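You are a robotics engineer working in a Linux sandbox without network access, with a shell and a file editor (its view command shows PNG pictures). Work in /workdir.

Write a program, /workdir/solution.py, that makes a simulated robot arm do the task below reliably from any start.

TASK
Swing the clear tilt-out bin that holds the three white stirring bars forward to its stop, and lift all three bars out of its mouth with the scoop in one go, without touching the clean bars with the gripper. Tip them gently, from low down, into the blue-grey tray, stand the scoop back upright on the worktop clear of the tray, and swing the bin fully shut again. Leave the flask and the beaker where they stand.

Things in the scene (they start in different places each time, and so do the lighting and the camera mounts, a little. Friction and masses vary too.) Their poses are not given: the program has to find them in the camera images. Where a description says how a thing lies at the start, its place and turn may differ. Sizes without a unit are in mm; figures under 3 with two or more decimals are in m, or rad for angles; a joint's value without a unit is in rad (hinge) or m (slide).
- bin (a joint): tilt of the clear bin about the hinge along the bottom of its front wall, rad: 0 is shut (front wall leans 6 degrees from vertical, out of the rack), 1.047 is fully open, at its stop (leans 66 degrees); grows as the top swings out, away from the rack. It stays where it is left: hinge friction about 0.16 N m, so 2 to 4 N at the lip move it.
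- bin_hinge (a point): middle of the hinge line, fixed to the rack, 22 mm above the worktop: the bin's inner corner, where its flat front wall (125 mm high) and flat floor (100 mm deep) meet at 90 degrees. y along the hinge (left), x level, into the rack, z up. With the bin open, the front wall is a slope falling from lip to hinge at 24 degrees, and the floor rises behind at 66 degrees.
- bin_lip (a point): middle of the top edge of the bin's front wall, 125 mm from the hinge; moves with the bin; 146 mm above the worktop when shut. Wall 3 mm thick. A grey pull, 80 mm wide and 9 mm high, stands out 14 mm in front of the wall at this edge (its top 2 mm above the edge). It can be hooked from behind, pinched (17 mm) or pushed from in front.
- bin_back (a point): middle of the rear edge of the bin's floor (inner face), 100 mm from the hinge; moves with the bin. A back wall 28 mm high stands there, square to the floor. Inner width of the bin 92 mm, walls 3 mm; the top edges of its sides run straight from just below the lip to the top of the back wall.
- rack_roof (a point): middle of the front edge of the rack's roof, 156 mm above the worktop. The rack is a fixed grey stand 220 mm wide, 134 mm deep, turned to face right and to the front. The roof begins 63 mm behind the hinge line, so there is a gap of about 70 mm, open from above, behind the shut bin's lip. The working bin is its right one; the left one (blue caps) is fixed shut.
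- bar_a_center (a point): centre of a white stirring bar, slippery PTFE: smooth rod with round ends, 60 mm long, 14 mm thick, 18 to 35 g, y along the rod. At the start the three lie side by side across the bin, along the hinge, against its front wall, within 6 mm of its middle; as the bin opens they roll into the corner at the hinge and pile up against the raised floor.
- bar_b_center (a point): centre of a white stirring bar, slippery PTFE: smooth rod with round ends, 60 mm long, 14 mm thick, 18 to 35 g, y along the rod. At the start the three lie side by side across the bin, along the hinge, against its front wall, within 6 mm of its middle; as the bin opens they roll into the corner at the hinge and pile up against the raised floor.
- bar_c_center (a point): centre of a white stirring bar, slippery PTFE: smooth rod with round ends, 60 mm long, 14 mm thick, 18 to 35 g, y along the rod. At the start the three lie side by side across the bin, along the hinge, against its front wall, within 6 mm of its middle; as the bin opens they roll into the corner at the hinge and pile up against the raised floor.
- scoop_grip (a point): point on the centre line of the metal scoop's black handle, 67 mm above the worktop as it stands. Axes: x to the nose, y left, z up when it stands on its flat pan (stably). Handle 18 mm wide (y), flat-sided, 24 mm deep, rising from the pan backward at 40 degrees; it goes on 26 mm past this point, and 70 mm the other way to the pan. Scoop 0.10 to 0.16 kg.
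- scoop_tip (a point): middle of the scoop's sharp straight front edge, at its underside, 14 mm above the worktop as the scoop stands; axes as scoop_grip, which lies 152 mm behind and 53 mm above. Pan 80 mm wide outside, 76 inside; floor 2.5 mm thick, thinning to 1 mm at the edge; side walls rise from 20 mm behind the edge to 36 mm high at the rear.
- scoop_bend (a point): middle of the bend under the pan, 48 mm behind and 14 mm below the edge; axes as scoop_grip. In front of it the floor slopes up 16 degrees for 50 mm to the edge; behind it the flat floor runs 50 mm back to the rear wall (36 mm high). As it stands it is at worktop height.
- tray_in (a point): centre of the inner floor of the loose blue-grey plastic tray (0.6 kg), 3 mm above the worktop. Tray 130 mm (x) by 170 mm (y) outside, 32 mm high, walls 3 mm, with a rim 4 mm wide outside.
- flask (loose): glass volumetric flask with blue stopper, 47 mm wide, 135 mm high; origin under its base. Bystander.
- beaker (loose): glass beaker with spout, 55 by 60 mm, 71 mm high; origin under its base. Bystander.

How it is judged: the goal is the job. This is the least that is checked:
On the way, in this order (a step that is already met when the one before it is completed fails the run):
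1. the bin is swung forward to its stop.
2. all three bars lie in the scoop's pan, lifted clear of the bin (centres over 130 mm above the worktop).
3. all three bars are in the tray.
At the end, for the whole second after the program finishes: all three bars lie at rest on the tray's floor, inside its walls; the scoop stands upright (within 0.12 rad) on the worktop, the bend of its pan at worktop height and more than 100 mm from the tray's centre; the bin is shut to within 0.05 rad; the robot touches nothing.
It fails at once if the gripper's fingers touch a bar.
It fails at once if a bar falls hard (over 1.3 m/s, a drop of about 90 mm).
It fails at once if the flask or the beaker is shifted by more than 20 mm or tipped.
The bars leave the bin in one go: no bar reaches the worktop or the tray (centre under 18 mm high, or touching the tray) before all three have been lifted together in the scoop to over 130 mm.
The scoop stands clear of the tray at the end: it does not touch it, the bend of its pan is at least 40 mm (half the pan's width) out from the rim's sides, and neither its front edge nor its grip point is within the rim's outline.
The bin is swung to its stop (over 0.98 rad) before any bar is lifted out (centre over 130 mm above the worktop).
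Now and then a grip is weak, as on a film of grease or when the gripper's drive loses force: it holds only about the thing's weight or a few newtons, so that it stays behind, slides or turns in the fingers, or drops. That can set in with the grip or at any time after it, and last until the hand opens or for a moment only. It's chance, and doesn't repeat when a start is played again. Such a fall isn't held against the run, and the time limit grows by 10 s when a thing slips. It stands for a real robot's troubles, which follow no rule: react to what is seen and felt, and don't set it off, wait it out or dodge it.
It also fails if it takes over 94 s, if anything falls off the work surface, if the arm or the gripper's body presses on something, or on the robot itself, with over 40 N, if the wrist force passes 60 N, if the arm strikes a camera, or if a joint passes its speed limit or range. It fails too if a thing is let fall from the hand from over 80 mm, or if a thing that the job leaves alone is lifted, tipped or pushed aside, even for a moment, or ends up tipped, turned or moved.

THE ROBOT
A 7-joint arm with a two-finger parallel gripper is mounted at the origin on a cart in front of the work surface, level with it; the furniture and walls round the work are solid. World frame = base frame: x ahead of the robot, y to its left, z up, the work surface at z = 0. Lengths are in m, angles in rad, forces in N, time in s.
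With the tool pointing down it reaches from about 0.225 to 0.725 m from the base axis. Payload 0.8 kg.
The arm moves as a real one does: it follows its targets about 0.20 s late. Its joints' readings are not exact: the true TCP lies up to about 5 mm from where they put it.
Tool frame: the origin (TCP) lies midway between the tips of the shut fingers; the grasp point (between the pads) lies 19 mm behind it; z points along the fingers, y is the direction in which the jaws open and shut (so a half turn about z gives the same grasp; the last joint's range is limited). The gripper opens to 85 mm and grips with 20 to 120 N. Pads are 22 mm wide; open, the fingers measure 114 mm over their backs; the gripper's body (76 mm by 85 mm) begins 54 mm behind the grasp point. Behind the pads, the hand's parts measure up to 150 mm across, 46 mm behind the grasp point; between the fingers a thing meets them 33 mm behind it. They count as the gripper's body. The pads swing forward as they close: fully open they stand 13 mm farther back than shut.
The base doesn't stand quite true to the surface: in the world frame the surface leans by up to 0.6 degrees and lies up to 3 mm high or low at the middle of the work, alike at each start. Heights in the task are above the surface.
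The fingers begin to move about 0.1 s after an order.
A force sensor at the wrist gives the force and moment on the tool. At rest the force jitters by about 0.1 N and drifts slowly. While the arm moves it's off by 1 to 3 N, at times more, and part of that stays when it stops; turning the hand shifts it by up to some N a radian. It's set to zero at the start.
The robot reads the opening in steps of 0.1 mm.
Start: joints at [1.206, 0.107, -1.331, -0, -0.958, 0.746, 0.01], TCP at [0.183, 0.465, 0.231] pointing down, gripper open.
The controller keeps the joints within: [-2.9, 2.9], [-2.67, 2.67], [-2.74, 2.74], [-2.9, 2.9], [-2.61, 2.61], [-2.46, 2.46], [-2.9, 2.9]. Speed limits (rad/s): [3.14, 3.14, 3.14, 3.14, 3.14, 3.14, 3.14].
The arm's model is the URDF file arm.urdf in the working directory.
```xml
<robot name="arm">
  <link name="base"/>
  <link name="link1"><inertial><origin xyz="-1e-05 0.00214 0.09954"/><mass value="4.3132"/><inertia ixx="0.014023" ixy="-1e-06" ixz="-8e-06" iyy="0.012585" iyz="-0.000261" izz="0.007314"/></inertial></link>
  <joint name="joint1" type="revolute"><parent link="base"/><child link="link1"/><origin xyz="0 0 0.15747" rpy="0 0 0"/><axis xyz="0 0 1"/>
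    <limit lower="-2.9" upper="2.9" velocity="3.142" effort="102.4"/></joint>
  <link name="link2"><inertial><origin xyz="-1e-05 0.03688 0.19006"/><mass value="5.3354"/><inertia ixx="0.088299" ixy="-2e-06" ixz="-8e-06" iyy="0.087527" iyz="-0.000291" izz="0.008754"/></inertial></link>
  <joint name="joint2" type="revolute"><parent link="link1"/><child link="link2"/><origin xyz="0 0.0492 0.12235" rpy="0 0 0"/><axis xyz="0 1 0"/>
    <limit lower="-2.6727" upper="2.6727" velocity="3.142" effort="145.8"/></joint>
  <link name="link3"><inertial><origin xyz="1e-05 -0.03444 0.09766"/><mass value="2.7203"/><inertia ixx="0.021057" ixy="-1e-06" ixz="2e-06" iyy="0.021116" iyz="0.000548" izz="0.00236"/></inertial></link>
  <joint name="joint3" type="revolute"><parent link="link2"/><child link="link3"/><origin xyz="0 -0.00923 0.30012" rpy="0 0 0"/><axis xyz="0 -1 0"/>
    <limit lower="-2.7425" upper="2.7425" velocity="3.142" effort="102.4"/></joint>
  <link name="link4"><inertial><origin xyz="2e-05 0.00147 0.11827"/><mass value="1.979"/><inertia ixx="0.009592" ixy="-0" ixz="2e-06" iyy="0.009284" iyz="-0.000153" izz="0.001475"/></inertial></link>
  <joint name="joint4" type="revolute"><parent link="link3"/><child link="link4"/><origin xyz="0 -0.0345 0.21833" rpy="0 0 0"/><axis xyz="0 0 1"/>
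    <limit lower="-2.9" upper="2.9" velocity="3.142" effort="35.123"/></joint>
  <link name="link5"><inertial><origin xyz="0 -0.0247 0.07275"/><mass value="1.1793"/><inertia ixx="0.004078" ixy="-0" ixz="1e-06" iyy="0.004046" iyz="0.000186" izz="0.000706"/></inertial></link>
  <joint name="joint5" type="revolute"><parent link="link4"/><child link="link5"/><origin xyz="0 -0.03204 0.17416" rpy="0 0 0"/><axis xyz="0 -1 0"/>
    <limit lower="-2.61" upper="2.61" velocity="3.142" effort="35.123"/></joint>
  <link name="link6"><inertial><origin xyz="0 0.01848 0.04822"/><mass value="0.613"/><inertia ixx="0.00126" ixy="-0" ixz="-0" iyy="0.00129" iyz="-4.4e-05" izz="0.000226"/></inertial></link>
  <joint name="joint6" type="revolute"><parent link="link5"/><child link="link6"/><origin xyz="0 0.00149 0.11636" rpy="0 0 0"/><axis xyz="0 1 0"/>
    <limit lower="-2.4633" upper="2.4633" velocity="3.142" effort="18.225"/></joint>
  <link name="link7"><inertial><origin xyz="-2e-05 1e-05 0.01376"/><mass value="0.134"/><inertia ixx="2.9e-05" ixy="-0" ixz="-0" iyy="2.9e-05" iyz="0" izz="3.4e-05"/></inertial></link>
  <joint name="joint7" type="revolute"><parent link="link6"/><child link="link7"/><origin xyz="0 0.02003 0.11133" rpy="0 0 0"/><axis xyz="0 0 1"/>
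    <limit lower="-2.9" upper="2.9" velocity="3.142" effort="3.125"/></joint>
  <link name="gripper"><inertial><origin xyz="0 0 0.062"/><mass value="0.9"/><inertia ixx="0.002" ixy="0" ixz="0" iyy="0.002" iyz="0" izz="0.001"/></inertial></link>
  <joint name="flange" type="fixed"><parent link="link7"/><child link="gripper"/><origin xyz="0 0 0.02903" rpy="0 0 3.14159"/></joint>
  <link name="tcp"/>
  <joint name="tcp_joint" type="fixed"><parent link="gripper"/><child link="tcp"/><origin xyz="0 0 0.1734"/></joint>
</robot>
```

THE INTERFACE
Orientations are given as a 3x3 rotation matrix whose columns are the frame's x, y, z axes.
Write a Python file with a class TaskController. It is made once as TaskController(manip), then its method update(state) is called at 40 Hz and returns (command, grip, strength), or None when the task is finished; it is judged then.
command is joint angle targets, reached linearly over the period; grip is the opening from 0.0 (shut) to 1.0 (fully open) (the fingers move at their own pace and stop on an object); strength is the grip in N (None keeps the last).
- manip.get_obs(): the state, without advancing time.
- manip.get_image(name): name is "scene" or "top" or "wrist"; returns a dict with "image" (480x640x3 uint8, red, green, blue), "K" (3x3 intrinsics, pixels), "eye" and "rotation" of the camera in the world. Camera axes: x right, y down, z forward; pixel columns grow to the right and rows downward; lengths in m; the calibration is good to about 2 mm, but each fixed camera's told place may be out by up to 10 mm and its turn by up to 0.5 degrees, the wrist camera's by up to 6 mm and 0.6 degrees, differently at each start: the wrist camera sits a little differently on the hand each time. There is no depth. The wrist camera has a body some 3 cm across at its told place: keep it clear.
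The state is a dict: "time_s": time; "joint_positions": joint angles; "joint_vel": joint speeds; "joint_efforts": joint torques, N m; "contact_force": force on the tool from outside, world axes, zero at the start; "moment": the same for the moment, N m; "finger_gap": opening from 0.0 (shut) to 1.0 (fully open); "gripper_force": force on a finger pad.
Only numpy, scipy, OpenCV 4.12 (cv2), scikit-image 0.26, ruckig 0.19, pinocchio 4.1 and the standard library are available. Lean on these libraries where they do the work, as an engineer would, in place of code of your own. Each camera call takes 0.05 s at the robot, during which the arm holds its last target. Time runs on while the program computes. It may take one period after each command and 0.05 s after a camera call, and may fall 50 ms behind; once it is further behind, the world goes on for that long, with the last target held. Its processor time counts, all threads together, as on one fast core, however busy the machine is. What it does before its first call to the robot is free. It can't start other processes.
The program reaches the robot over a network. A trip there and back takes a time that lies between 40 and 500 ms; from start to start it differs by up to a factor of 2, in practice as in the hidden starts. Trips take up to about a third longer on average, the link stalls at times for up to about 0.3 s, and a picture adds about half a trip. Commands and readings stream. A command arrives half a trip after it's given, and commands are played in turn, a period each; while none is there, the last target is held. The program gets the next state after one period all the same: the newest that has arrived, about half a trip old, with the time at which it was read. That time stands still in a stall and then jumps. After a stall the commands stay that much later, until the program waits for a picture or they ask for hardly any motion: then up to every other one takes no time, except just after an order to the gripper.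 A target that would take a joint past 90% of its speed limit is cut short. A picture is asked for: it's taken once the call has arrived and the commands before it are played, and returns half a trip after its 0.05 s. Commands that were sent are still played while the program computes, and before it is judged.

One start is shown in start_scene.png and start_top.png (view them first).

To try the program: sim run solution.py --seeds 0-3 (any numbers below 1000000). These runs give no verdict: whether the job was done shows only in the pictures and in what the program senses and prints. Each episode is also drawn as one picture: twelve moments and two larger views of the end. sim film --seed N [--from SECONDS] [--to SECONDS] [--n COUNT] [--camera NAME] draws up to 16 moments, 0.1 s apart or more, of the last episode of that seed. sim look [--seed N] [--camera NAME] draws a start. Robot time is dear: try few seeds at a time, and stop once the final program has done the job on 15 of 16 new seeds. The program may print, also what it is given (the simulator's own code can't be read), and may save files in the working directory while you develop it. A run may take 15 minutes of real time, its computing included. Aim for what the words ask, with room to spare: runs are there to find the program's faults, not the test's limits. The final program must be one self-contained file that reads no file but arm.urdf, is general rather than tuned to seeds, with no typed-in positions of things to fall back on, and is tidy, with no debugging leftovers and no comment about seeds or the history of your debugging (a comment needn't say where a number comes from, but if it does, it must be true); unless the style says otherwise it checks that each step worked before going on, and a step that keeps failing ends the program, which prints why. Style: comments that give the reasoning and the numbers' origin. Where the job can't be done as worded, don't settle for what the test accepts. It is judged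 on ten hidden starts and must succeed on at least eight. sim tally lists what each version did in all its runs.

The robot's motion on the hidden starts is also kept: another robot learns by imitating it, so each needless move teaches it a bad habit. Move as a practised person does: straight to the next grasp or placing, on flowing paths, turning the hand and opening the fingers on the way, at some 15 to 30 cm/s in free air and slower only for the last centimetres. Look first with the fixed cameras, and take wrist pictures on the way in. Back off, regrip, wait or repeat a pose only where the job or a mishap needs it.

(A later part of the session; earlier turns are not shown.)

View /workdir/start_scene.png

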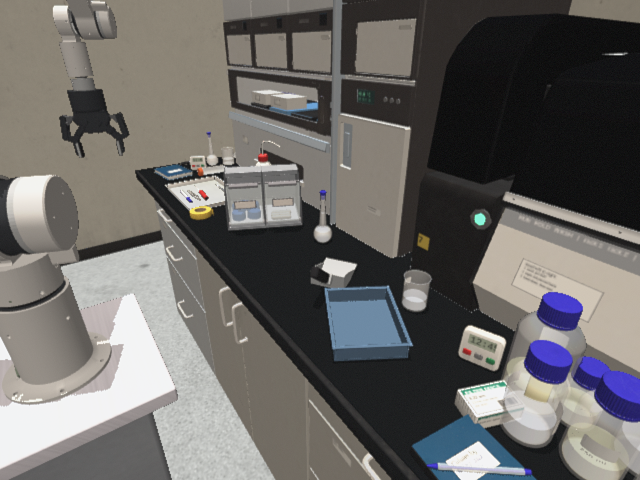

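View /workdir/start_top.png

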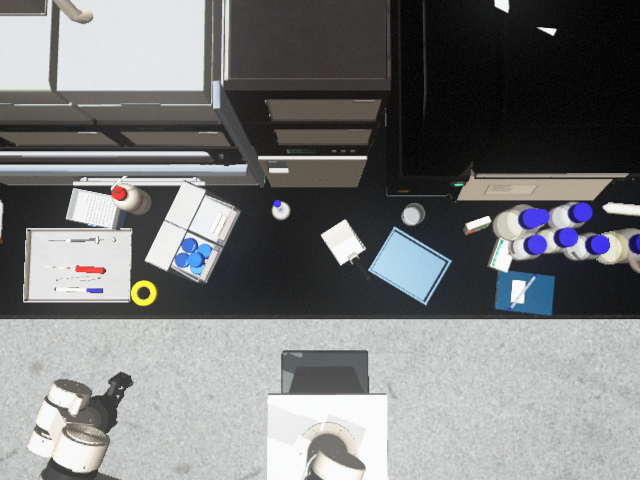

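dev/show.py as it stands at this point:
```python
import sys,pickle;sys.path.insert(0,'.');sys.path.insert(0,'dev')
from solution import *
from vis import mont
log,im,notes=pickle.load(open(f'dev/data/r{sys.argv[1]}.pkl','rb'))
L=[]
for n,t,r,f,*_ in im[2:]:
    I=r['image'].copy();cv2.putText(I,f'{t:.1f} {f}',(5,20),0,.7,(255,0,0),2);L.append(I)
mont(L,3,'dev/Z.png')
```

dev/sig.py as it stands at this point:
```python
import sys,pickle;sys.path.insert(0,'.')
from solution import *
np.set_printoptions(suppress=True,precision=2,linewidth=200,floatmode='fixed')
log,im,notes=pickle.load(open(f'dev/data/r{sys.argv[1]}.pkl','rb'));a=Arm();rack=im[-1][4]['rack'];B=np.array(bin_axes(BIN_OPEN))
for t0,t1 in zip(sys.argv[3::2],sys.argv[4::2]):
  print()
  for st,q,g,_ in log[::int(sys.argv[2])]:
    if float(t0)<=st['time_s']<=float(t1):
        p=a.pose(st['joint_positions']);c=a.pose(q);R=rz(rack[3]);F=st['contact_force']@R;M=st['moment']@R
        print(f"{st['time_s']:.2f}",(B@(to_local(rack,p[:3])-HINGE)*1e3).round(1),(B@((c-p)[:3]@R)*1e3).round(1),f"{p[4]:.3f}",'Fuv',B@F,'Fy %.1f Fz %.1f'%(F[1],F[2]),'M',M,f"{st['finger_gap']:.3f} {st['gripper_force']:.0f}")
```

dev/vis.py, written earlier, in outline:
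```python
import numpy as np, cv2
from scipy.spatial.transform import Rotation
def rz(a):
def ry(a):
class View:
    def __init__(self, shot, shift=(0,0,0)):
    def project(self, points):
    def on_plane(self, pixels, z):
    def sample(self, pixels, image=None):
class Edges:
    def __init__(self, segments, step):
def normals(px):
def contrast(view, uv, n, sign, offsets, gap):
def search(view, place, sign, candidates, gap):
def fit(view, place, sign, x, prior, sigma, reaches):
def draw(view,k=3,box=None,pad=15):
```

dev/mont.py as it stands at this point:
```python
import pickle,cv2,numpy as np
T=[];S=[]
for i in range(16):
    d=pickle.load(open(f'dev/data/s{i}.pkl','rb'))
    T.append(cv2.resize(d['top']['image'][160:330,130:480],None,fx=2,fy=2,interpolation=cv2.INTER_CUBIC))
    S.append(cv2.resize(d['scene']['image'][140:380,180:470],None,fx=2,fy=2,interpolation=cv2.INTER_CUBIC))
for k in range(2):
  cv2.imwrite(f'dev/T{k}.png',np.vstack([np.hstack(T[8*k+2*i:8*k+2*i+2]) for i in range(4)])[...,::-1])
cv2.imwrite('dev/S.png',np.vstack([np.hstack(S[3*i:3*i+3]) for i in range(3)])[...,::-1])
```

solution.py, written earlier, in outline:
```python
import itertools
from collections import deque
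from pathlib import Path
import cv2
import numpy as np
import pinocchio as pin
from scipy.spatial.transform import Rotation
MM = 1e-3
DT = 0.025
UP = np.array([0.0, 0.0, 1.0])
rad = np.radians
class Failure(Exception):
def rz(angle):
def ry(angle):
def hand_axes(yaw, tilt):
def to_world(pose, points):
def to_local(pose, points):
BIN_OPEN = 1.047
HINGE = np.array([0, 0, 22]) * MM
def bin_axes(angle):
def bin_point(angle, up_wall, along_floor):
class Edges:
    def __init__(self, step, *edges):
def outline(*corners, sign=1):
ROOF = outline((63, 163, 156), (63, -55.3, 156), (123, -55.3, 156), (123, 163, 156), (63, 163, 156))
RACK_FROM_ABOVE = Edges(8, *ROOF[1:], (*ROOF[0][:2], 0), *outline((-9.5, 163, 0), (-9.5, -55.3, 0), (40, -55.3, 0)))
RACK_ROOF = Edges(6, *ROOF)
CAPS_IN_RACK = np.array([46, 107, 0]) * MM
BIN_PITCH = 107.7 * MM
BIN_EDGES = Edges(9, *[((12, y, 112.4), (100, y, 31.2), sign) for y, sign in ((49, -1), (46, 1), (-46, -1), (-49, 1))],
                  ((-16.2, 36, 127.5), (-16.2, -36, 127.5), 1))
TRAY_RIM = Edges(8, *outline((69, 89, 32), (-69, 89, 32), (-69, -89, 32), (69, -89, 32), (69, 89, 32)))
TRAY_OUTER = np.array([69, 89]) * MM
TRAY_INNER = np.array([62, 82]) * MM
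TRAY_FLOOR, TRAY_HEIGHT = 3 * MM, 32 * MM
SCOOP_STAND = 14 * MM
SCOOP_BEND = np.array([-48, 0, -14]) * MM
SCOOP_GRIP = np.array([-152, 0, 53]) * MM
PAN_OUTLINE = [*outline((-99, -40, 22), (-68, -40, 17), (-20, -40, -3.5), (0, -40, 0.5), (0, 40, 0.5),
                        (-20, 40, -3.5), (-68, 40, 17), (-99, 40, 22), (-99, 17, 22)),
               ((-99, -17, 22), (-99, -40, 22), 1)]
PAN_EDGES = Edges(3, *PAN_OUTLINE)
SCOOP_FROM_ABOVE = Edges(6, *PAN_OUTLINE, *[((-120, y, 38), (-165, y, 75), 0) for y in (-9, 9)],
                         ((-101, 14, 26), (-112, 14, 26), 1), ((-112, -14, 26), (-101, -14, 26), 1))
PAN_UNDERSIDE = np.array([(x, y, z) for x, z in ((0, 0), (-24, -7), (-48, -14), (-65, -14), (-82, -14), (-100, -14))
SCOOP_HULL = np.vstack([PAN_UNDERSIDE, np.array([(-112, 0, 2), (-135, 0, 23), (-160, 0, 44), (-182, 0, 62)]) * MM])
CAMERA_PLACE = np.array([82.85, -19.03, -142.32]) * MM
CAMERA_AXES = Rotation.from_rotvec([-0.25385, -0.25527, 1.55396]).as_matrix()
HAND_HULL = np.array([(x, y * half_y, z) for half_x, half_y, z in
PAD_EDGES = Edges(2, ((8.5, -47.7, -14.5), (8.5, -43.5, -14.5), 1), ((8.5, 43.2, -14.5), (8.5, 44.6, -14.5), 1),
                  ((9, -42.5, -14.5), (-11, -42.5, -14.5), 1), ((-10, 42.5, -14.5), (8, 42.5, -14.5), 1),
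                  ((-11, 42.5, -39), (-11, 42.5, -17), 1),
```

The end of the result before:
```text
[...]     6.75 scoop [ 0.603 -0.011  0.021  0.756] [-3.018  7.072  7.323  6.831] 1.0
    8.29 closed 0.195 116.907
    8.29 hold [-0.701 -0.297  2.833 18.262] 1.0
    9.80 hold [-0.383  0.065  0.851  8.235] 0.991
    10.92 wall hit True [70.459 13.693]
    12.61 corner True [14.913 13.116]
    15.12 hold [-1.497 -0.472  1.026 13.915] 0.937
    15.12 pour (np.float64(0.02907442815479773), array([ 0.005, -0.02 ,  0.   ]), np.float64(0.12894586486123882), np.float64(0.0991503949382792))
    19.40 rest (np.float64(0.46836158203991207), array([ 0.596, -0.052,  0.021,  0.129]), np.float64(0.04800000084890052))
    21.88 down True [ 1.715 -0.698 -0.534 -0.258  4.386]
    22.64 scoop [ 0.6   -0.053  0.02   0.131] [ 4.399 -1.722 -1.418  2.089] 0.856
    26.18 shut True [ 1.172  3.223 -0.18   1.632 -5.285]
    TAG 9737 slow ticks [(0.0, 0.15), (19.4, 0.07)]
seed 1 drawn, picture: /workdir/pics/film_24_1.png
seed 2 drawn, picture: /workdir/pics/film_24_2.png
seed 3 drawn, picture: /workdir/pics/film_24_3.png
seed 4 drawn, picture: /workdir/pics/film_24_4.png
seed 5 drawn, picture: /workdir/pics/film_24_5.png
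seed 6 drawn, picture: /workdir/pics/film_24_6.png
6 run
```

```bash
cd /workdir; python3 dev/show.py 5294; python3 dev/sig.py 5294 2 7.5 9.3;python3 dev/sig.py 9737 1 10.5 11.1 12.3 12.7;  python3 dev/sig.py 5864 1 22.5 22.9; sim film --seed 1 --from 7.4 --to 9.6 --n 12 --camera wrist
```

View /workdir/dev/Z.png

```text

7.59 [ 606.90 -184.40] [  7.80 -13.10] 0.499 Fuv [ 1.13 -2.15] Fy -0.6 Fz -1.5 M [ 0.02  0.41 -0.01] 0.600 0
7.66 [ 609.80 -189.50] [ 3.50 -9.90] 0.500 Fuv [ 1.69 -0.94] Fy 0.2 Fz -0.2 M [ 0.06  0.43 -0.00] 0.600 0
7.70 [ 610.80 -190.90] [  0.60 -10.50] 0.501 Fuv [ 0.62 -0.61] Fy -0.1 Fz -0.3 M [ 0.04  0.38 -0.01] 0.600 0
7.76 [ 612.00 -191.80] [ -2.90 -12.30] 0.501 Fuv [0.99 0.84] Fy 0.3 Fz 1.2 M [0.12 0.31 0.04] 0.600 0
7.81 [ 613.40 -193.10] [ -7.50 -14.10] 0.500 Fuv [0.15 1.32] Fy 0.9 Fz 1.3 M [0.05 0.32 0.02] 0.600 0
7.86 [ 614.60 -195.30] [-12.70 -15.30] 0.499 Fuv [ 0.65 -0.33] Fy 0.9 Fz -0.0 M [0.05 0.40 0.00] 0.600 0
7.91 [ 614.50 -197.50] [-17.10 -16.60] 0.498 Fuv [1.67 0.23] Fy 0.6 Fz 0.9 M [ 0.05  0.41 -0.00] 0.600 0
7.95 [ 613.40 -199.40] [-20.10 -18.00] 0.498 Fuv [0.43 1.03] Fy -0.5 Fz 1.1 M [ 0.07  0.35 -0.00] 0.600 0
8.01 [ 610.70 -202.30] [-20.60 -17.40] 0.499 Fuv [0.42 0.86] Fy 0.8 Fz 1.0 M [ 0.05  0.35 -0.01] 0.600 0
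8.05 [ 608.40 -204.70] [-20.10 -16.30] 0.499 Fuv [-0.24 -0.49] Fy 1.2 Fz -0.5 M [0.02 0.36 0.00] 0.600 0
8.10 [ 605.10 -207.80] [-17.40 -13.80] 0.499 Fuv [0.80 0.41] Fy 0.7 Fz 0.7 M [ 0.03  0.38 -0.01] 0.600 0
8.16 [ 600.50 -211.50] [-13.00 -10.20] 0.500 Fuv [-0.14 -0.39] Fy -0.9 Fz -0.4 M [ 0.05  0.40 -0.00] 0.600 0
8.21 [ 596.90 -214.20] [-9.30 -7.50] 0.500 Fuv [-1.36 -0.92] Fy 0.7 Fz -1.4 M [0.06 0.38 0.00] 0.600 0
8.26 [ 594.20 -216.20] [-6.60 -5.40] 0.500 Fuv [ 0.32 -0.58] Fy 0.5 Fz -0.4 M [0.04 0.36 0.00] 0.600 0
8.31 [ 592.10 -217.80] [-4.50 -3.90] 0.500 Fuv [0.27 0.16] Fy 0.8 Fz 0.3 M [ 0.03  0.36 -0.02] 0.600 0
8.35 [ 590.80 -218.90] [-3.20 -2.80] 0.499 Fuv [ 0.28 -0.43] Fy 0.1 Fz -0.3 M [-0.01  0.37 -0.02] 0.559 0
8.41 [ 589.60 -219.90] [-2.00 -1.70] 0.499 Fuv [ 0.11 -0.06] Fy -0.3 Fz -0.0 M [ 0.02  0.38 -0.02] 0.459 0
8.46 [ 589.00 -220.50] [-1.40 -1.20] 0.499 Fuv [ 0.06 -0.45] Fy 0.2 Fz -0.4 M [ 0.01  0.38 -0.02] 0.372 0
8.51 [ 588.80 -220.80] [-1.20 -0.90] 0.499 Fuv [ 0.40 -0.16] Fy 0.0 Fz 0.0 M [ 0.01  0.38 -0.02] 0.283 0
8.55 [ 588.70 -220.90] [-1.10 -0.70] 0.499 Fuv [0.29 0.03] Fy 0.3 Fz 0.1 M [ 0.02  0.37 -0.02] 0.211 0
8.61 [ 588.50 -221.10] [-0.90 -0.60] 0.499 Fuv [ 0.16 -0.10] Fy 0.3 Fz -0.0 M [ 0.01  0.39 -0.02] 0.107 0
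8.65 [ 588.40 -221.20] [-0.80 -0.50] 0.499 Fuv [ 0.28 -0.18] Fy 0.4 Fz -0.0 M [ 0.03  0.38 -0.01] 0.035 0
8.71 [ 588.10 -221.30] [-0.50 -0.30] 0.500 Fuv [ 0.53 -0.24] Fy 0.3 Fz -0.0 M [0.04 0.37 0.00] 0.000 0
8.75 [ 588.10 -221.40] [-0.50 -0.20] 0.500 Fuv [ 0.51 -0.06] Fy 0.1 Fz 0.2 M [ 0.04  0.38 -0.00] 0.000 0
8.81 [ 588.00 -221.50] [-0.50 -0.10] 0.500 Fuv [0.37 0.01] Fy 0.3 Fz 0.2 M [0.03 0.38 0.01] 0.000 0
8.86 [ 588.00 -221.50] [-0.40 -0.10] 0.500 Fuv [ 0.70 -0.05] Fy 0.3 Fz 0.2 M [ 0.02  0.38 -0.00] 0.000 0
8.90 [ 587.90 -221.60] [-0.30 -0.10] 0.500 Fuv [0.55 0.02] Fy 0.4 Fz 0.2 M [ 0.03  0.38 -0.02] 0.000 0
9.12 [ 587.70 -221.70] [-0.10  0.00] 0.500 Fuv [ 0.55 -0.02] Fy 0.5 Fz 0.2 M [ 0.03  0.39 -0.01] 0.000 0
9.17 [ 587.70 -221.70] [-0.30  0.30] 0.500 Fuv [ 0.76 -0.11] Fy 0.3 Fz 0.2 M [ 0.03  0.39 -0.01] 0.000 0
9.22 [ 587.60 -221.60] [-1.00  1.20] 0.500 Fuv [0.44 0.18] Fy 0.1 Fz 0.3 M [ 0.05  0.38 -0.01] 0.000 0
9.28 [ 587.60 -221.60] [-2.50  3.30] 0.500 Fuv [ 0.41 -0.04] Fy 0.4 Fz 0.1 M [ 0.05  0.38 -0.00] 0.000 0

10.62 [208.60 104.00] [-21.20 -10.60] -0.210 Fuv [-0.33 -1.35] Fy -0.7 Fz -1.4 M [-0.02 -0.20 -0.01] 0.195 117
10.64 [206.10 103.10] [-19.70 -10.40] -0.217 Fuv [ 0.43 -1.79] Fy -0.6 Fz -1.5 M [-0.04 -0.23 -0.02] 0.195 117
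10.66 [204.70 102.40] [-18.90 -10.40] -0.221 Fuv [-0.56 -1.83] Fy -0.4 Fz -1.9 M [-0.02 -0.25 -0.02] 0.195 117
10.69 [202.60 101.10] [-17.20  -9.50] -0.229 Fuv [-0.65 -2.78] Fy 0.0 Fz -2.8 M [ 0.04 -0.25 -0.02] 0.195 117
10.71 [202.00 100.60] [-16.70  -9.30] -0.232 Fuv [-0.79 -2.76] Fy -1.0 Fz -2.8 M [ 0.03 -0.25 -0.02] 0.195 117
10.73 [201.30 100.10] [-16.20  -9.10] -0.237 Fuv [-1.03 -3.02] Fy 0.5 Fz -3.2 M [ 0.06 -0.21 -0.02] 0.195 117
10.76 [200.80  99.90] [-15.70  -9.20] -0.241 Fuv [ 0.52 -2.79] Fy 0.8 Fz -2.3 M [ 0.07 -0.13 -0.03] 0.195 117
10.78 [200.10 100.00] [-14.90  -9.40] -0.243 Fuv [ 0.38 -2.32] Fy 0.2 Fz -2.0 M [ 0.04 -0.10 -0.03] 0.195 117
10.81 [199.00 100.10] [-13.80  -9.80] -0.243 Fuv [ 0.06 -2.46] Fy -0.1 Fz -2.2 M [-0.01 -0.14 -0.01] 0.195 117
10.83 [197.60 100.10] [-12.50 -10.00] -0.244 Fuv [-0.01 -1.34] Fy -0.9 Fz -1.2 M [-0.06 -0.22 -0.01] 0.195 117
10.85 [196.70  99.80] [-11.60 -10.00] -0.244 Fuv [-0.39 -0.64] Fy -1.1 Fz -0.7 M [-0.08 -0.23  0.01] 0.195 117
10.88 [195.20  98.80] [-10.10  -9.10] -0.246 Fuv [-0.30 -1.04] Fy -0.0 Fz -1.1 M [-0.02 -0.22 -0.01] 0.195 117
10.92 [193.70  97.20] [-0.00  0.30] -0.248 Fuv [ 0.14 -1.21] Fy 0.7 Fz -1.0 M [ 0.02 -0.17 -0.02] 0.195 117
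10.94 [192.50  95.80] [1.20 1.70] -0.250 Fuv [ 0.43 -1.56] Fy 1.0 Fz -1.2 M [ 0.03 -0.19 -0.03] 0.195 117
10.96 [191.60  94.90] [2.00 2.60] -0.250 Fuv [ 0.04 -1.66] Fy 0.7 Fz -1.5 M [ 0.03 -0.20 -0.02] 0.195 117
10.98 [190.40  93.70] [3.00 3.80] -0.251 Fuv [-0.64 -2.51] Fy 0.8 Fz -2.6 M [ 0.01 -0.23 -0.02] 0.195 117
11.01 [189.30  92.70] [3.50 4.80] -0.252 Fuv [-1.08 -1.87] Fy 0.6 Fz -2.1 M [ 0.02 -0.23 -0.03] 0.195 117
11.03 [188.50  91.90] [3.70 5.60] -0.252 Fuv [-0.23 -1.62] Fy 1.1 Fz -1.6 M [-0.00 -0.22 -0.01] 0.195 117
11.06 [187.90  91.40] [3.30 6.10] -0.252 Fuv [-0.53 -2.07] Fy 0.6 Fz -2.1 M [ 0.02 -0.21 -0.01] 0.195 117
11.09 [187.30  91.10] [2.70 6.40] -0.252 Fuv [-0.33 -1.84] Fy 0.5 Fz -1.8 M [ 0.01 -0.19 -0.01] 0.195 117

12.38 [139.30  96.80] [-7.30  0.60] -0.251 Fuv [ 0.05 -1.43] Fy -0.2 Fz -1.3 M [-0.01 -0.18 -0.02] 0.195 117
12.41 [138.70  96.80] [-7.10  0.50] -0.251 Fuv [ 0.04 -1.33] Fy 0.5 Fz -1.2 M [-0.00 -0.19 -0.02] 0.195 117
12.44 [138.20  96.90] [-7.00  0.40] -0.251 Fuv [ 0.66 -0.42] Fy -0.2 Fz -0.1 M [-0.01 -0.03 -0.01] 0.195 117
12.46 [138.10  97.00] [-7.30  0.40] -0.252 Fuv [ 0.94 -0.90] Fy 0.0 Fz -0.4 M [-0.04  0.03 -0.01] 0.195 117
12.48 [138.00  97.10] [-7.60  0.30] -0.253 Fuv [ 1.07 -0.60] Fy 0.2 Fz -0.1 M [-0.03  0.12 -0.02] 0.195 117
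12.52 [137.90  97.20] [-7.80  0.10] -0.253 Fuv [ 1.59 -0.65] Fy -0.1 Fz 0.1 M [ 0.02  0.24 -0.00] 0.195 117
12.53 [137.90  97.20] [-8.20  0.10] -0.253 Fuv [ 2.16 -0.19] Fy 0.1 Fz 0.7 M [0.02 0.29 0.00] 0.195 117
12.56 [137.80  97.30] [-8.50  0.10] -0.254 Fuv [2.67 0.12] Fy 0.0 Fz 1.2 M [0.03 0.38 0.00] 0.195 117
12.58 [137.70  97.30] [-8.70 -0.00] -0.255 Fuv [3.34 0.42] Fy -0.1 Fz 1.7 M [0.04 0.48 0.00] 0.195 117
12.61 [137.60  97.40] [ 0.30 -0.00] -0.255 Fuv [3.91 0.69] Fy -0.3 Fz 2.2 M [0.06 0.58 0.01] 0.195 117
12.64 [137.50  97.50] [ 0.50 -0.10] -0.256 Fuv [4.68 1.11] Fy -0.2 Fz 2.9 M [0.08 0.73 0.00] 0.195 117
12.66 [137.40  97.60] [ 0.60 -0.20] -0.256 Fuv [5.14 1.47] Fy 0.2 Fz 3.4 M [0.09 0.81 0.00] 0.195 117
12.69 [137.30  97.70] [ 0.90 -0.30] -0.257 Fuv [6.10 1.71] Fy 0.6 Fz 4.0 M [0.13 0.98 0.01] 0.195 117

22.52 [387.50 -80.60] [ -9.00 -33.50] 0.452 Fuv [-2.33 -2.32] Fy -0.5 Fz -3.1 M [ 0.19  0.56 -0.03] 0.190 141
22.54 [387.10 -85.00] [ -8.90 -29.70] 0.462 Fuv [-2.27 -2.36] Fy -0.2 Fz -3.1 M [ 0.21  0.56 -0.04] 0.190 141
22.57 [386.60 -89.20] [ -8.60 -26.20] 0.471 Fuv [-1.57 -2.94] Fy -1.0 Fz -3.3 M [ 0.21  0.57 -0.03] 0.190 141
22.59 [386.00 -93.00] [ -8.40 -23.10] 0.479 Fuv [-2.01 -3.64] Fy -0.5 Fz -4.1 M [ 0.22  0.58 -0.03] 0.190 141
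22.62 [385.50 -96.40] [ -8.20 -20.40] 0.486 Fuv [-2.23 -1.94] Fy -0.3 Fz -2.7 M [ 0.22  0.59 -0.02] 0.190 141
22.64 [384.90 -99.40] [ -7.90 -18.00] 0.491 Fuv [-1.49 -1.98] Fy -0.2 Fz -2.4 M [ 0.24  0.58 -0.02] 0.190 141
22.67 [ 384.30 -102.00] [ -7.70 -16.10] 0.496 Fuv [-1.35 -2.24] Fy 0.1 Fz -2.6 M [ 0.24  0.59 -0.01] 0.190 141
22.69 [ 383.80 -104.30] [ -7.40 -14.50] 0.499 Fuv [-1.17 -2.47] Fy -0.6 Fz -2.7 M [ 0.26  0.58 -0.01] 0.190 141
22.73 [ 383.10 -106.80] [ -7.00 -12.70] 0.503 Fuv [-0.69 -1.49] Fy 0.4 Fz -1.6 M [0.26 0.56 0.00] 0.190 141
22.74 [ 382.80 -107.80] [ -7.00 -12.20] 0.505 Fuv [-0.22 -1.61] Fy 0.9 Fz -1.6 M [0.26 0.58 0.00] 0.190 141
22.77 [ 382.30 -109.10] [ -6.70 -11.50] 0.507 Fuv [-0.17 -1.00] Fy 1.2 Fz -1.0 M [ 0.27  0.58 -0.00] 0.190 141
22.79 [ 381.80 -110.20] [0.10 0.30] 0.509 Fuv [-0.63 -1.16] Fy 1.2 Fz -1.3 M [ 0.26  0.57 -0.00] 0.190 141
22.82 [ 381.20 -111.10] [0.70 1.20] 0.511 Fuv [-0.61 -1.37] Fy 0.8 Fz -1.5 M [ 0.24  0.55 -0.01] 0.190 141
22.84 [ 380.60 -111.90] [1.30 2.10] 0.513 Fuv [-1.11 -1.39] Fy 0.2 Fz -1.7 M [ 0.22  0.54 -0.01] 0.190 141
22.87 [ 380.10 -112.80] [1.90 2.90] 0.514 Fuv [-0.59 -1.63] Fy -0.2 Fz -1.7 M [ 0.23  0.56 -0.01] 0.190 141
22.89 [ 379.50 -113.70] [2.40 3.80] 0.515 Fuv [-0.51 -1.31] Fy -0.8 Fz -1.4 M [0.24 0.53 0.00] 0.190 141
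picture: /workdir/pics/part_0_1.png
```

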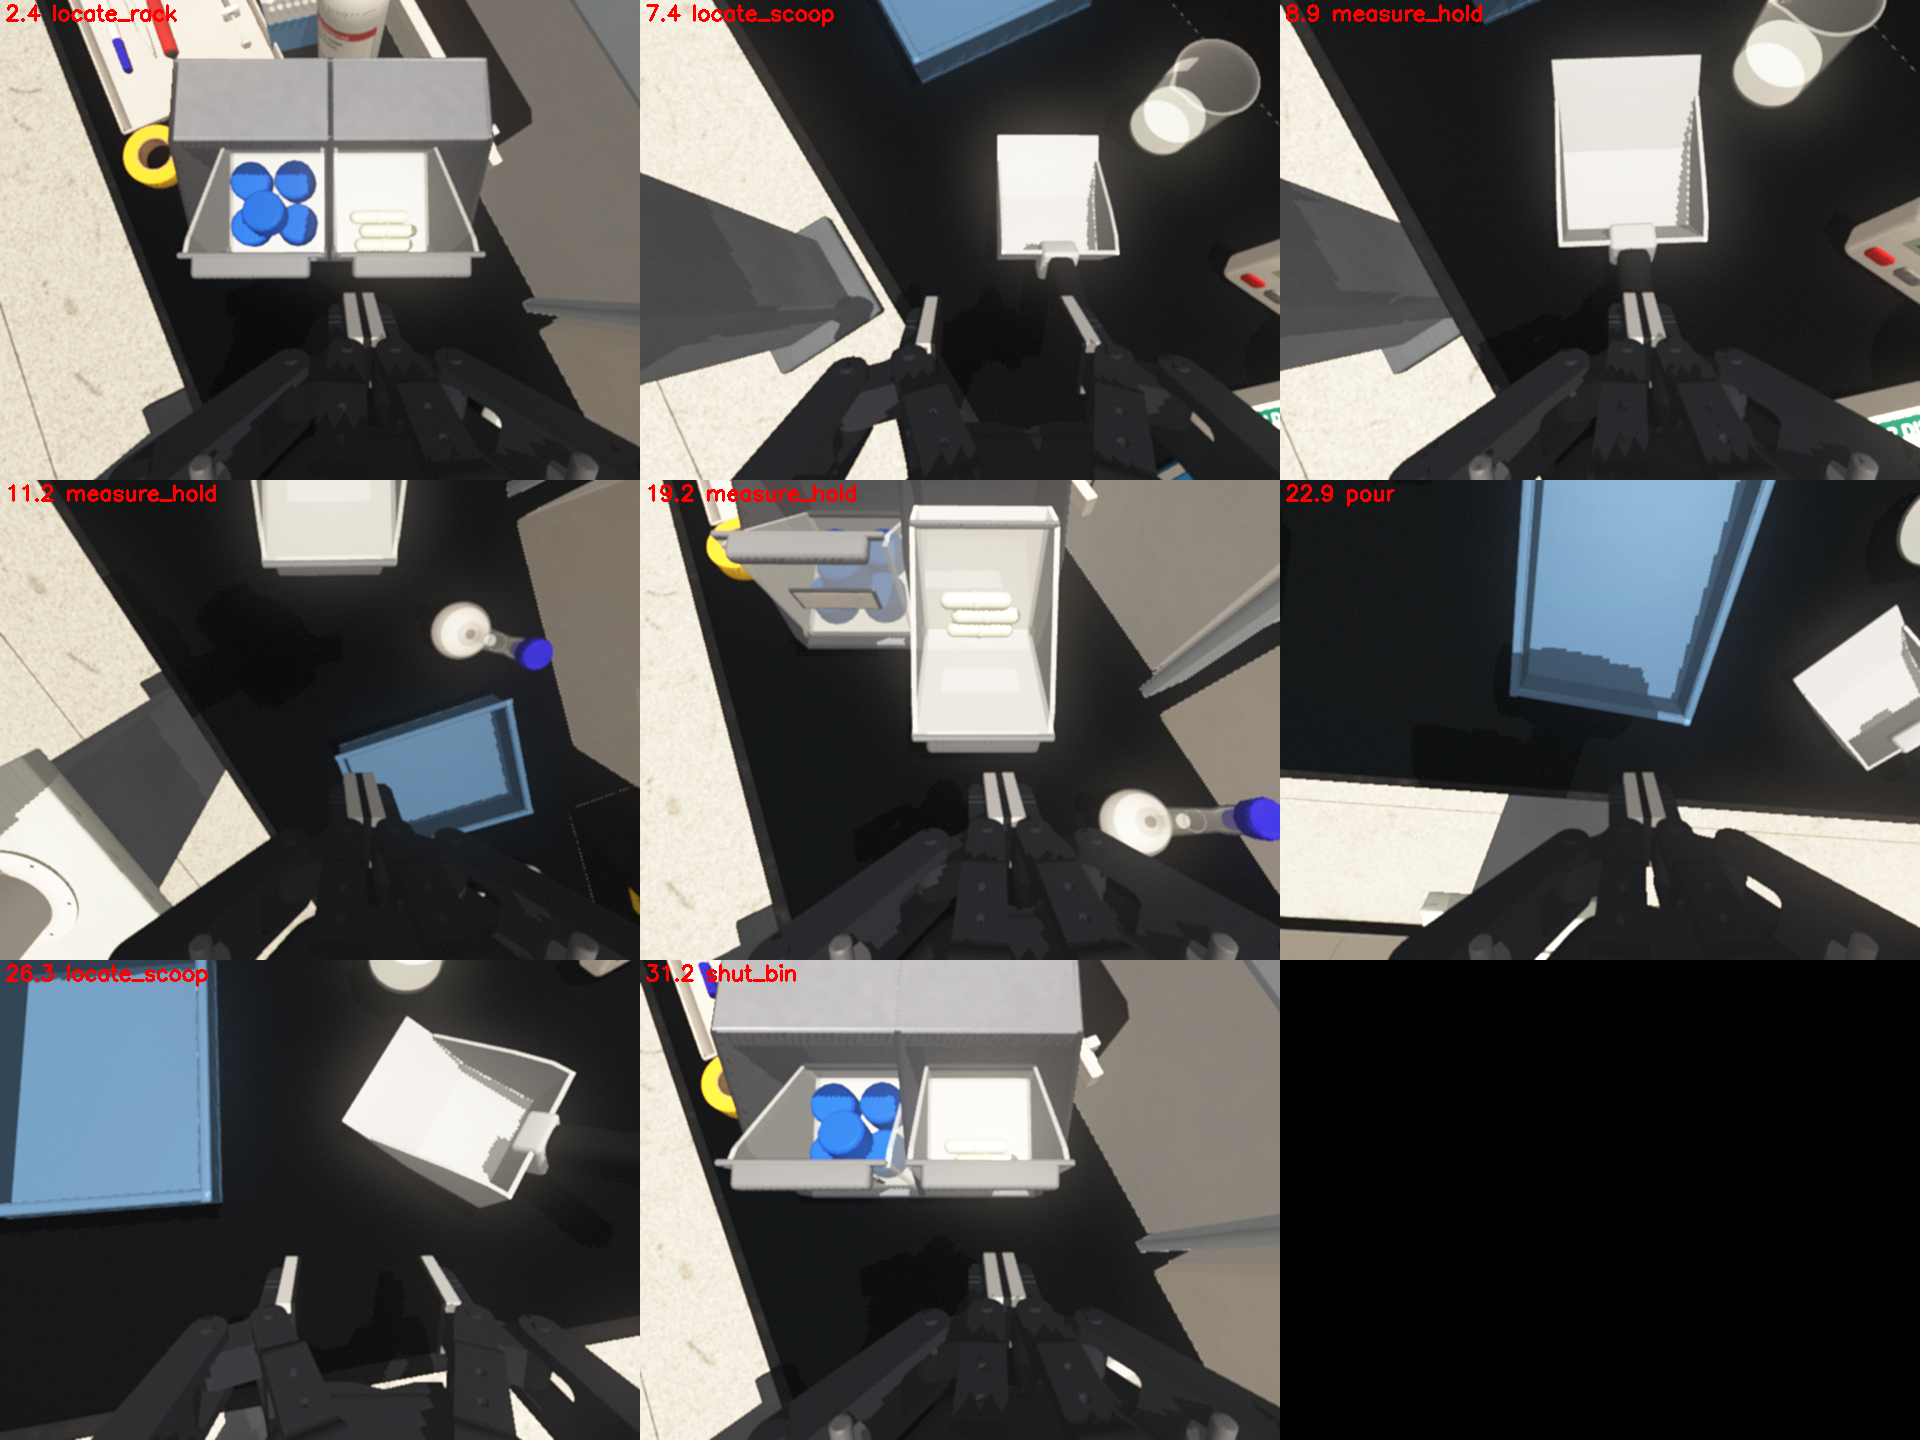

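View /workdir/pics/part_0_1.png

```bash
cd /workdir; cat > dev/t5.py <<'E'
import sys,pickle,glob;sys.path.insert(0,'.');sys.path.insert(0,'dev')
from solution import *
from vis import mont
np.set_printoptions(suppress=True,precision=2,linewidth=200)
L=[]
for tag in ('9743','6065','0596'):
  log,im,notes=pickle.load(open(f'dev/data/r{tag}.pkl','rb'))
  sc=[a[1] for t,a in notes if a[0]=='scoop'][0]
  for n,t,r,f,d,h in im[3:5]:
    v=View(r,d['camera_shift']);pl=lambda p:to_world(p,PAN_EDGES.points)
    x,q=v.fit(pl,PAN_EDGES.signs,sc,[.01,.01,.01,.05],(5,3,2,2));print(tag,f,x*1e3,q)
    uv=v.project(pl(x)[0]);k=4
    I=cv2.resize(v.rgb,None,fx=k,fy=k,interpolation=cv2.INTER_CUBIC)
    for p in uv: cv2.circle(I,tuple(((p+.5)*k).astype(int).tolist()),1,(255,0,0),-1)
    c=(uv.max(0)+uv.min(0))/2*k;L.append(cv2.getRectSubPix(I,(660,720),tuple(c.tolist())))
mont(L[::2]+L[1::2],3,'dev/Z.png')
E
python3 dev/t5.py
```

View /workdir/dev/Z.png

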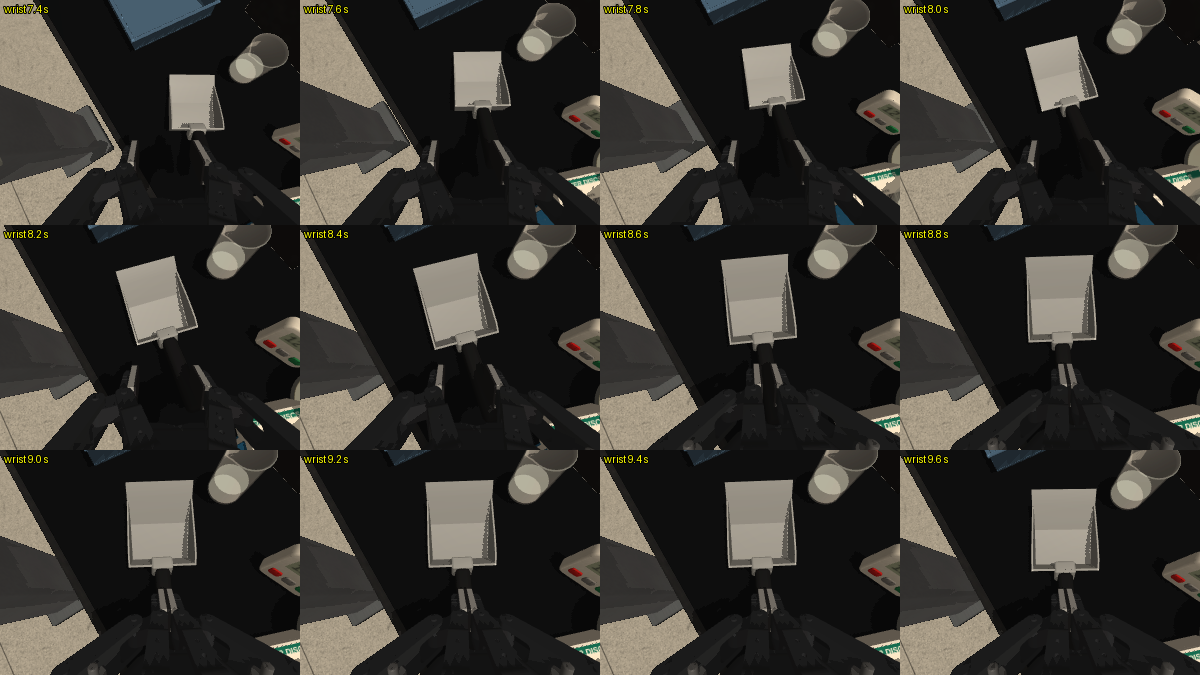

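```text
9743 locate_scoop [568.57  -6.44  21.17 834.  ] 1.0
9743 measure_hold [568.87  -6.66  20.66 837.09] 0.8558558558558559
6065 locate_scoop [ 565.58 -205.08   23.48  885.69] 0.954954954954955
6065 measure_hold [ 566.86 -204.7    22.78  885.81] 0.8648648648648649
0596 locate_scoop [575.68  26.64  20.58 663.07] 1.0
0596 measure_hold [576.29  26.39  20.13 664.56] 0.8558558558558559
```

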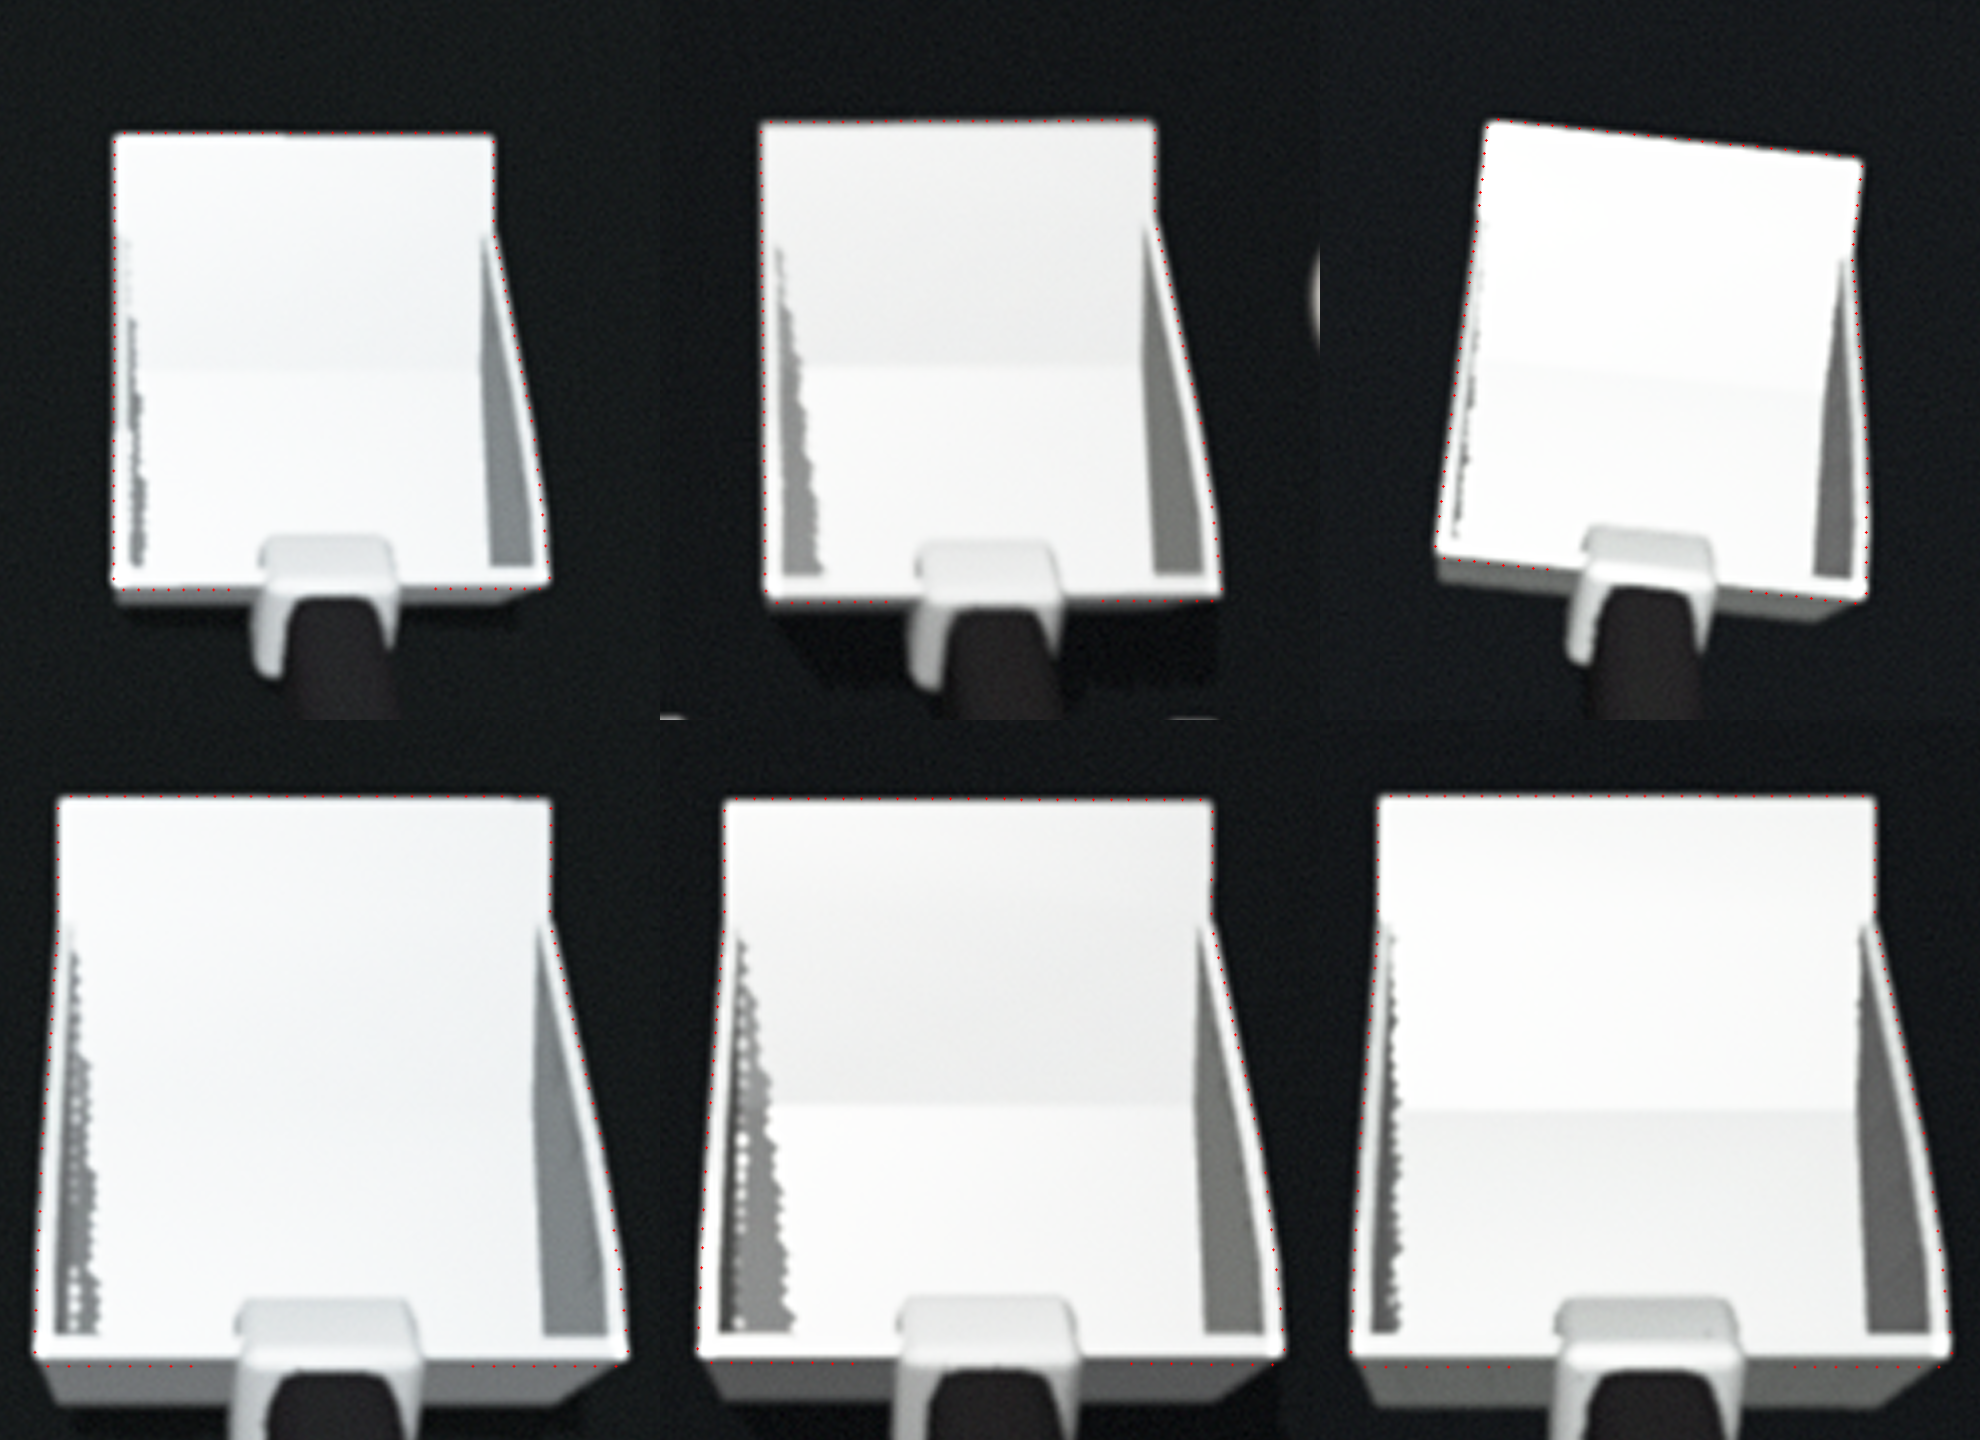

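```bash
cd /workdir; cat > dev/t5.py <<'E'
import sys,pickle,glob;sys.path.insert(0,'.');sys.path.insert(0,'dev')
from solution import *
import vis
from scipy.optimize import least_squares
np.set_printoptions(suppress=True,precision=2,linewidth=200)
def pts(g):
    W,xr,zr,xk,zk,zs,xs=g
    S=[*outline((xr,-W,zr),(xk,-W,zk),(xs,-W,zs),(0,-W,1),(0,W,1),(xs,W,zs),(xk,W,zk),(xr,W,zr),(xr,17,zr)),((xr,-17,zr),(xr,-W,zr),1)];r=[]
    for (a,b,s),n in zip(S,(8,16,7,26,7,16,8,7,7)):
        a,b=np.array(a),np.array(b)
        for t in (np.arange(n)+.7)/(n+.4): p=a+t*(b-a);r.append(np.r_[p*MM,(p+(b-a)/np.linalg.norm(b-a))*MM,s])
    r=np.array(r);return np.stack([r[:,:3],r[:,3:6]]),r[:,6]
g0=np.array([40,-98,22,-72,18,-3.5,-20.]);g=g0.copy();Vs=[];X=[]
for tag in ('9743','6065','0596','5864','1402','9737'):
  log,im,notes=pickle.load(open(f'dev/data/r{tag}.pkl','rb'))
  sc=[a[1] for t,a in notes if a[0]=='scoop'][0]
  for n,t,r,f,d,h in im[3:5]: Vs.append(vis.View(r,d['camera_shift']));X.append(sc)
X=np.array(X)
for it in range(3):
    P,S=pts(g);M=[]
    for i,V in enumerate(Vs):
        X[i],q=vis.fit(V,lambda p:to_world(p,P),S,X[i],X[i],[.01,.01,.01,.05],(4,2,2));uv,n,sh,f,h,r=vis.fit.dbg;M.append((uv+n*sh[:,None],n,f))
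    def res(z):
        P=pts(z[:7])[0][0];x=z[7:].reshape(-1,4)*MM
        return np.r_[np.concatenate([((V.project(to_world(p,P))-m)*n).sum(1)[f] for V,p,(m,n,f) in zip(Vs,x,M)]),(z[:7]-g0)*[30,1,5,.1,.1,.3,.3],(x[::2,2]-x[1::2,2])*2e3]
    r=least_squares(res,np.r_[g,X.ravel()*1e3],loss='soft_l1',f_scale=.5);g=r.x[:7];X=r.x[7:].reshape(-1,4)*MM;print(g,np.median(abs(r.fun)),X[:,2]*1e3)
print(r.fun[102:204])
E
python3 dev/t5.py
```

```text
[ 40.01 -97.58  22.19 -74.33  19.27  -2.76 -18.28] 0.09692072322703615 [21.64 20.7  23.75 22.94 21.13 19.67 23.93 22.39 22.3  20.52 22.27 20.21]
[ 40.01 -97.6   22.14 -75.95  19.85  -2.68 -18.22] 0.09516936093130335 [21.63 20.63 23.69 22.9  21.09 19.65 23.88 22.31 22.23 20.43 22.23 20.09]
[ 40.01 -97.61  22.11 -76.93  20.21  -2.59 -18.26] 0.09675743294344918 [21.59 20.55 23.65 22.82 21.02 19.6  23.82 22.25 22.18 20.38 22.15 20.07]
[ 0.1   0.05  0.25  0.12  0.36  0.29  0.03 -0.47 -0.29 -0.1   0.05  0.13  0.07  0.08  0.04  0.08  0.02 -0.01 -0.08 -0.09 -0.1  -0.14 -0.11 -0.24 -0.14 -0.17 -0.14 -0.12 -0.16 -0.22 -0.29 -0.44 -0.39
 -0.04 -0.03 -0.05 -0.05 -0.04 -0.04 -0.04 -0.03 -0.03 -0.03 -0.03 -0.03 -0.04  0.04  0.04  0.03  0.03  0.04  0.04  0.05  0.06  0.04  0.04  0.04 -0.02  0.01 -0.   -0.    0.04  0.03  0.02 -0.09 -0.16
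  0.   -0.   -0.1  -0.12  0.01 -0.01 -0.22  0.    0.02 -0.21 -0.03 -0.07 -0.18 -0.23 -0.15  0.06  0.16  0.01  0.11 -0.02 -0.03  0.23 -0.04 -0.12 -0.17 -0.16 -0.19 -0.2  -0.19  0.07  0.06  0.01  0.02
 -0.04  0.    0.46]
```

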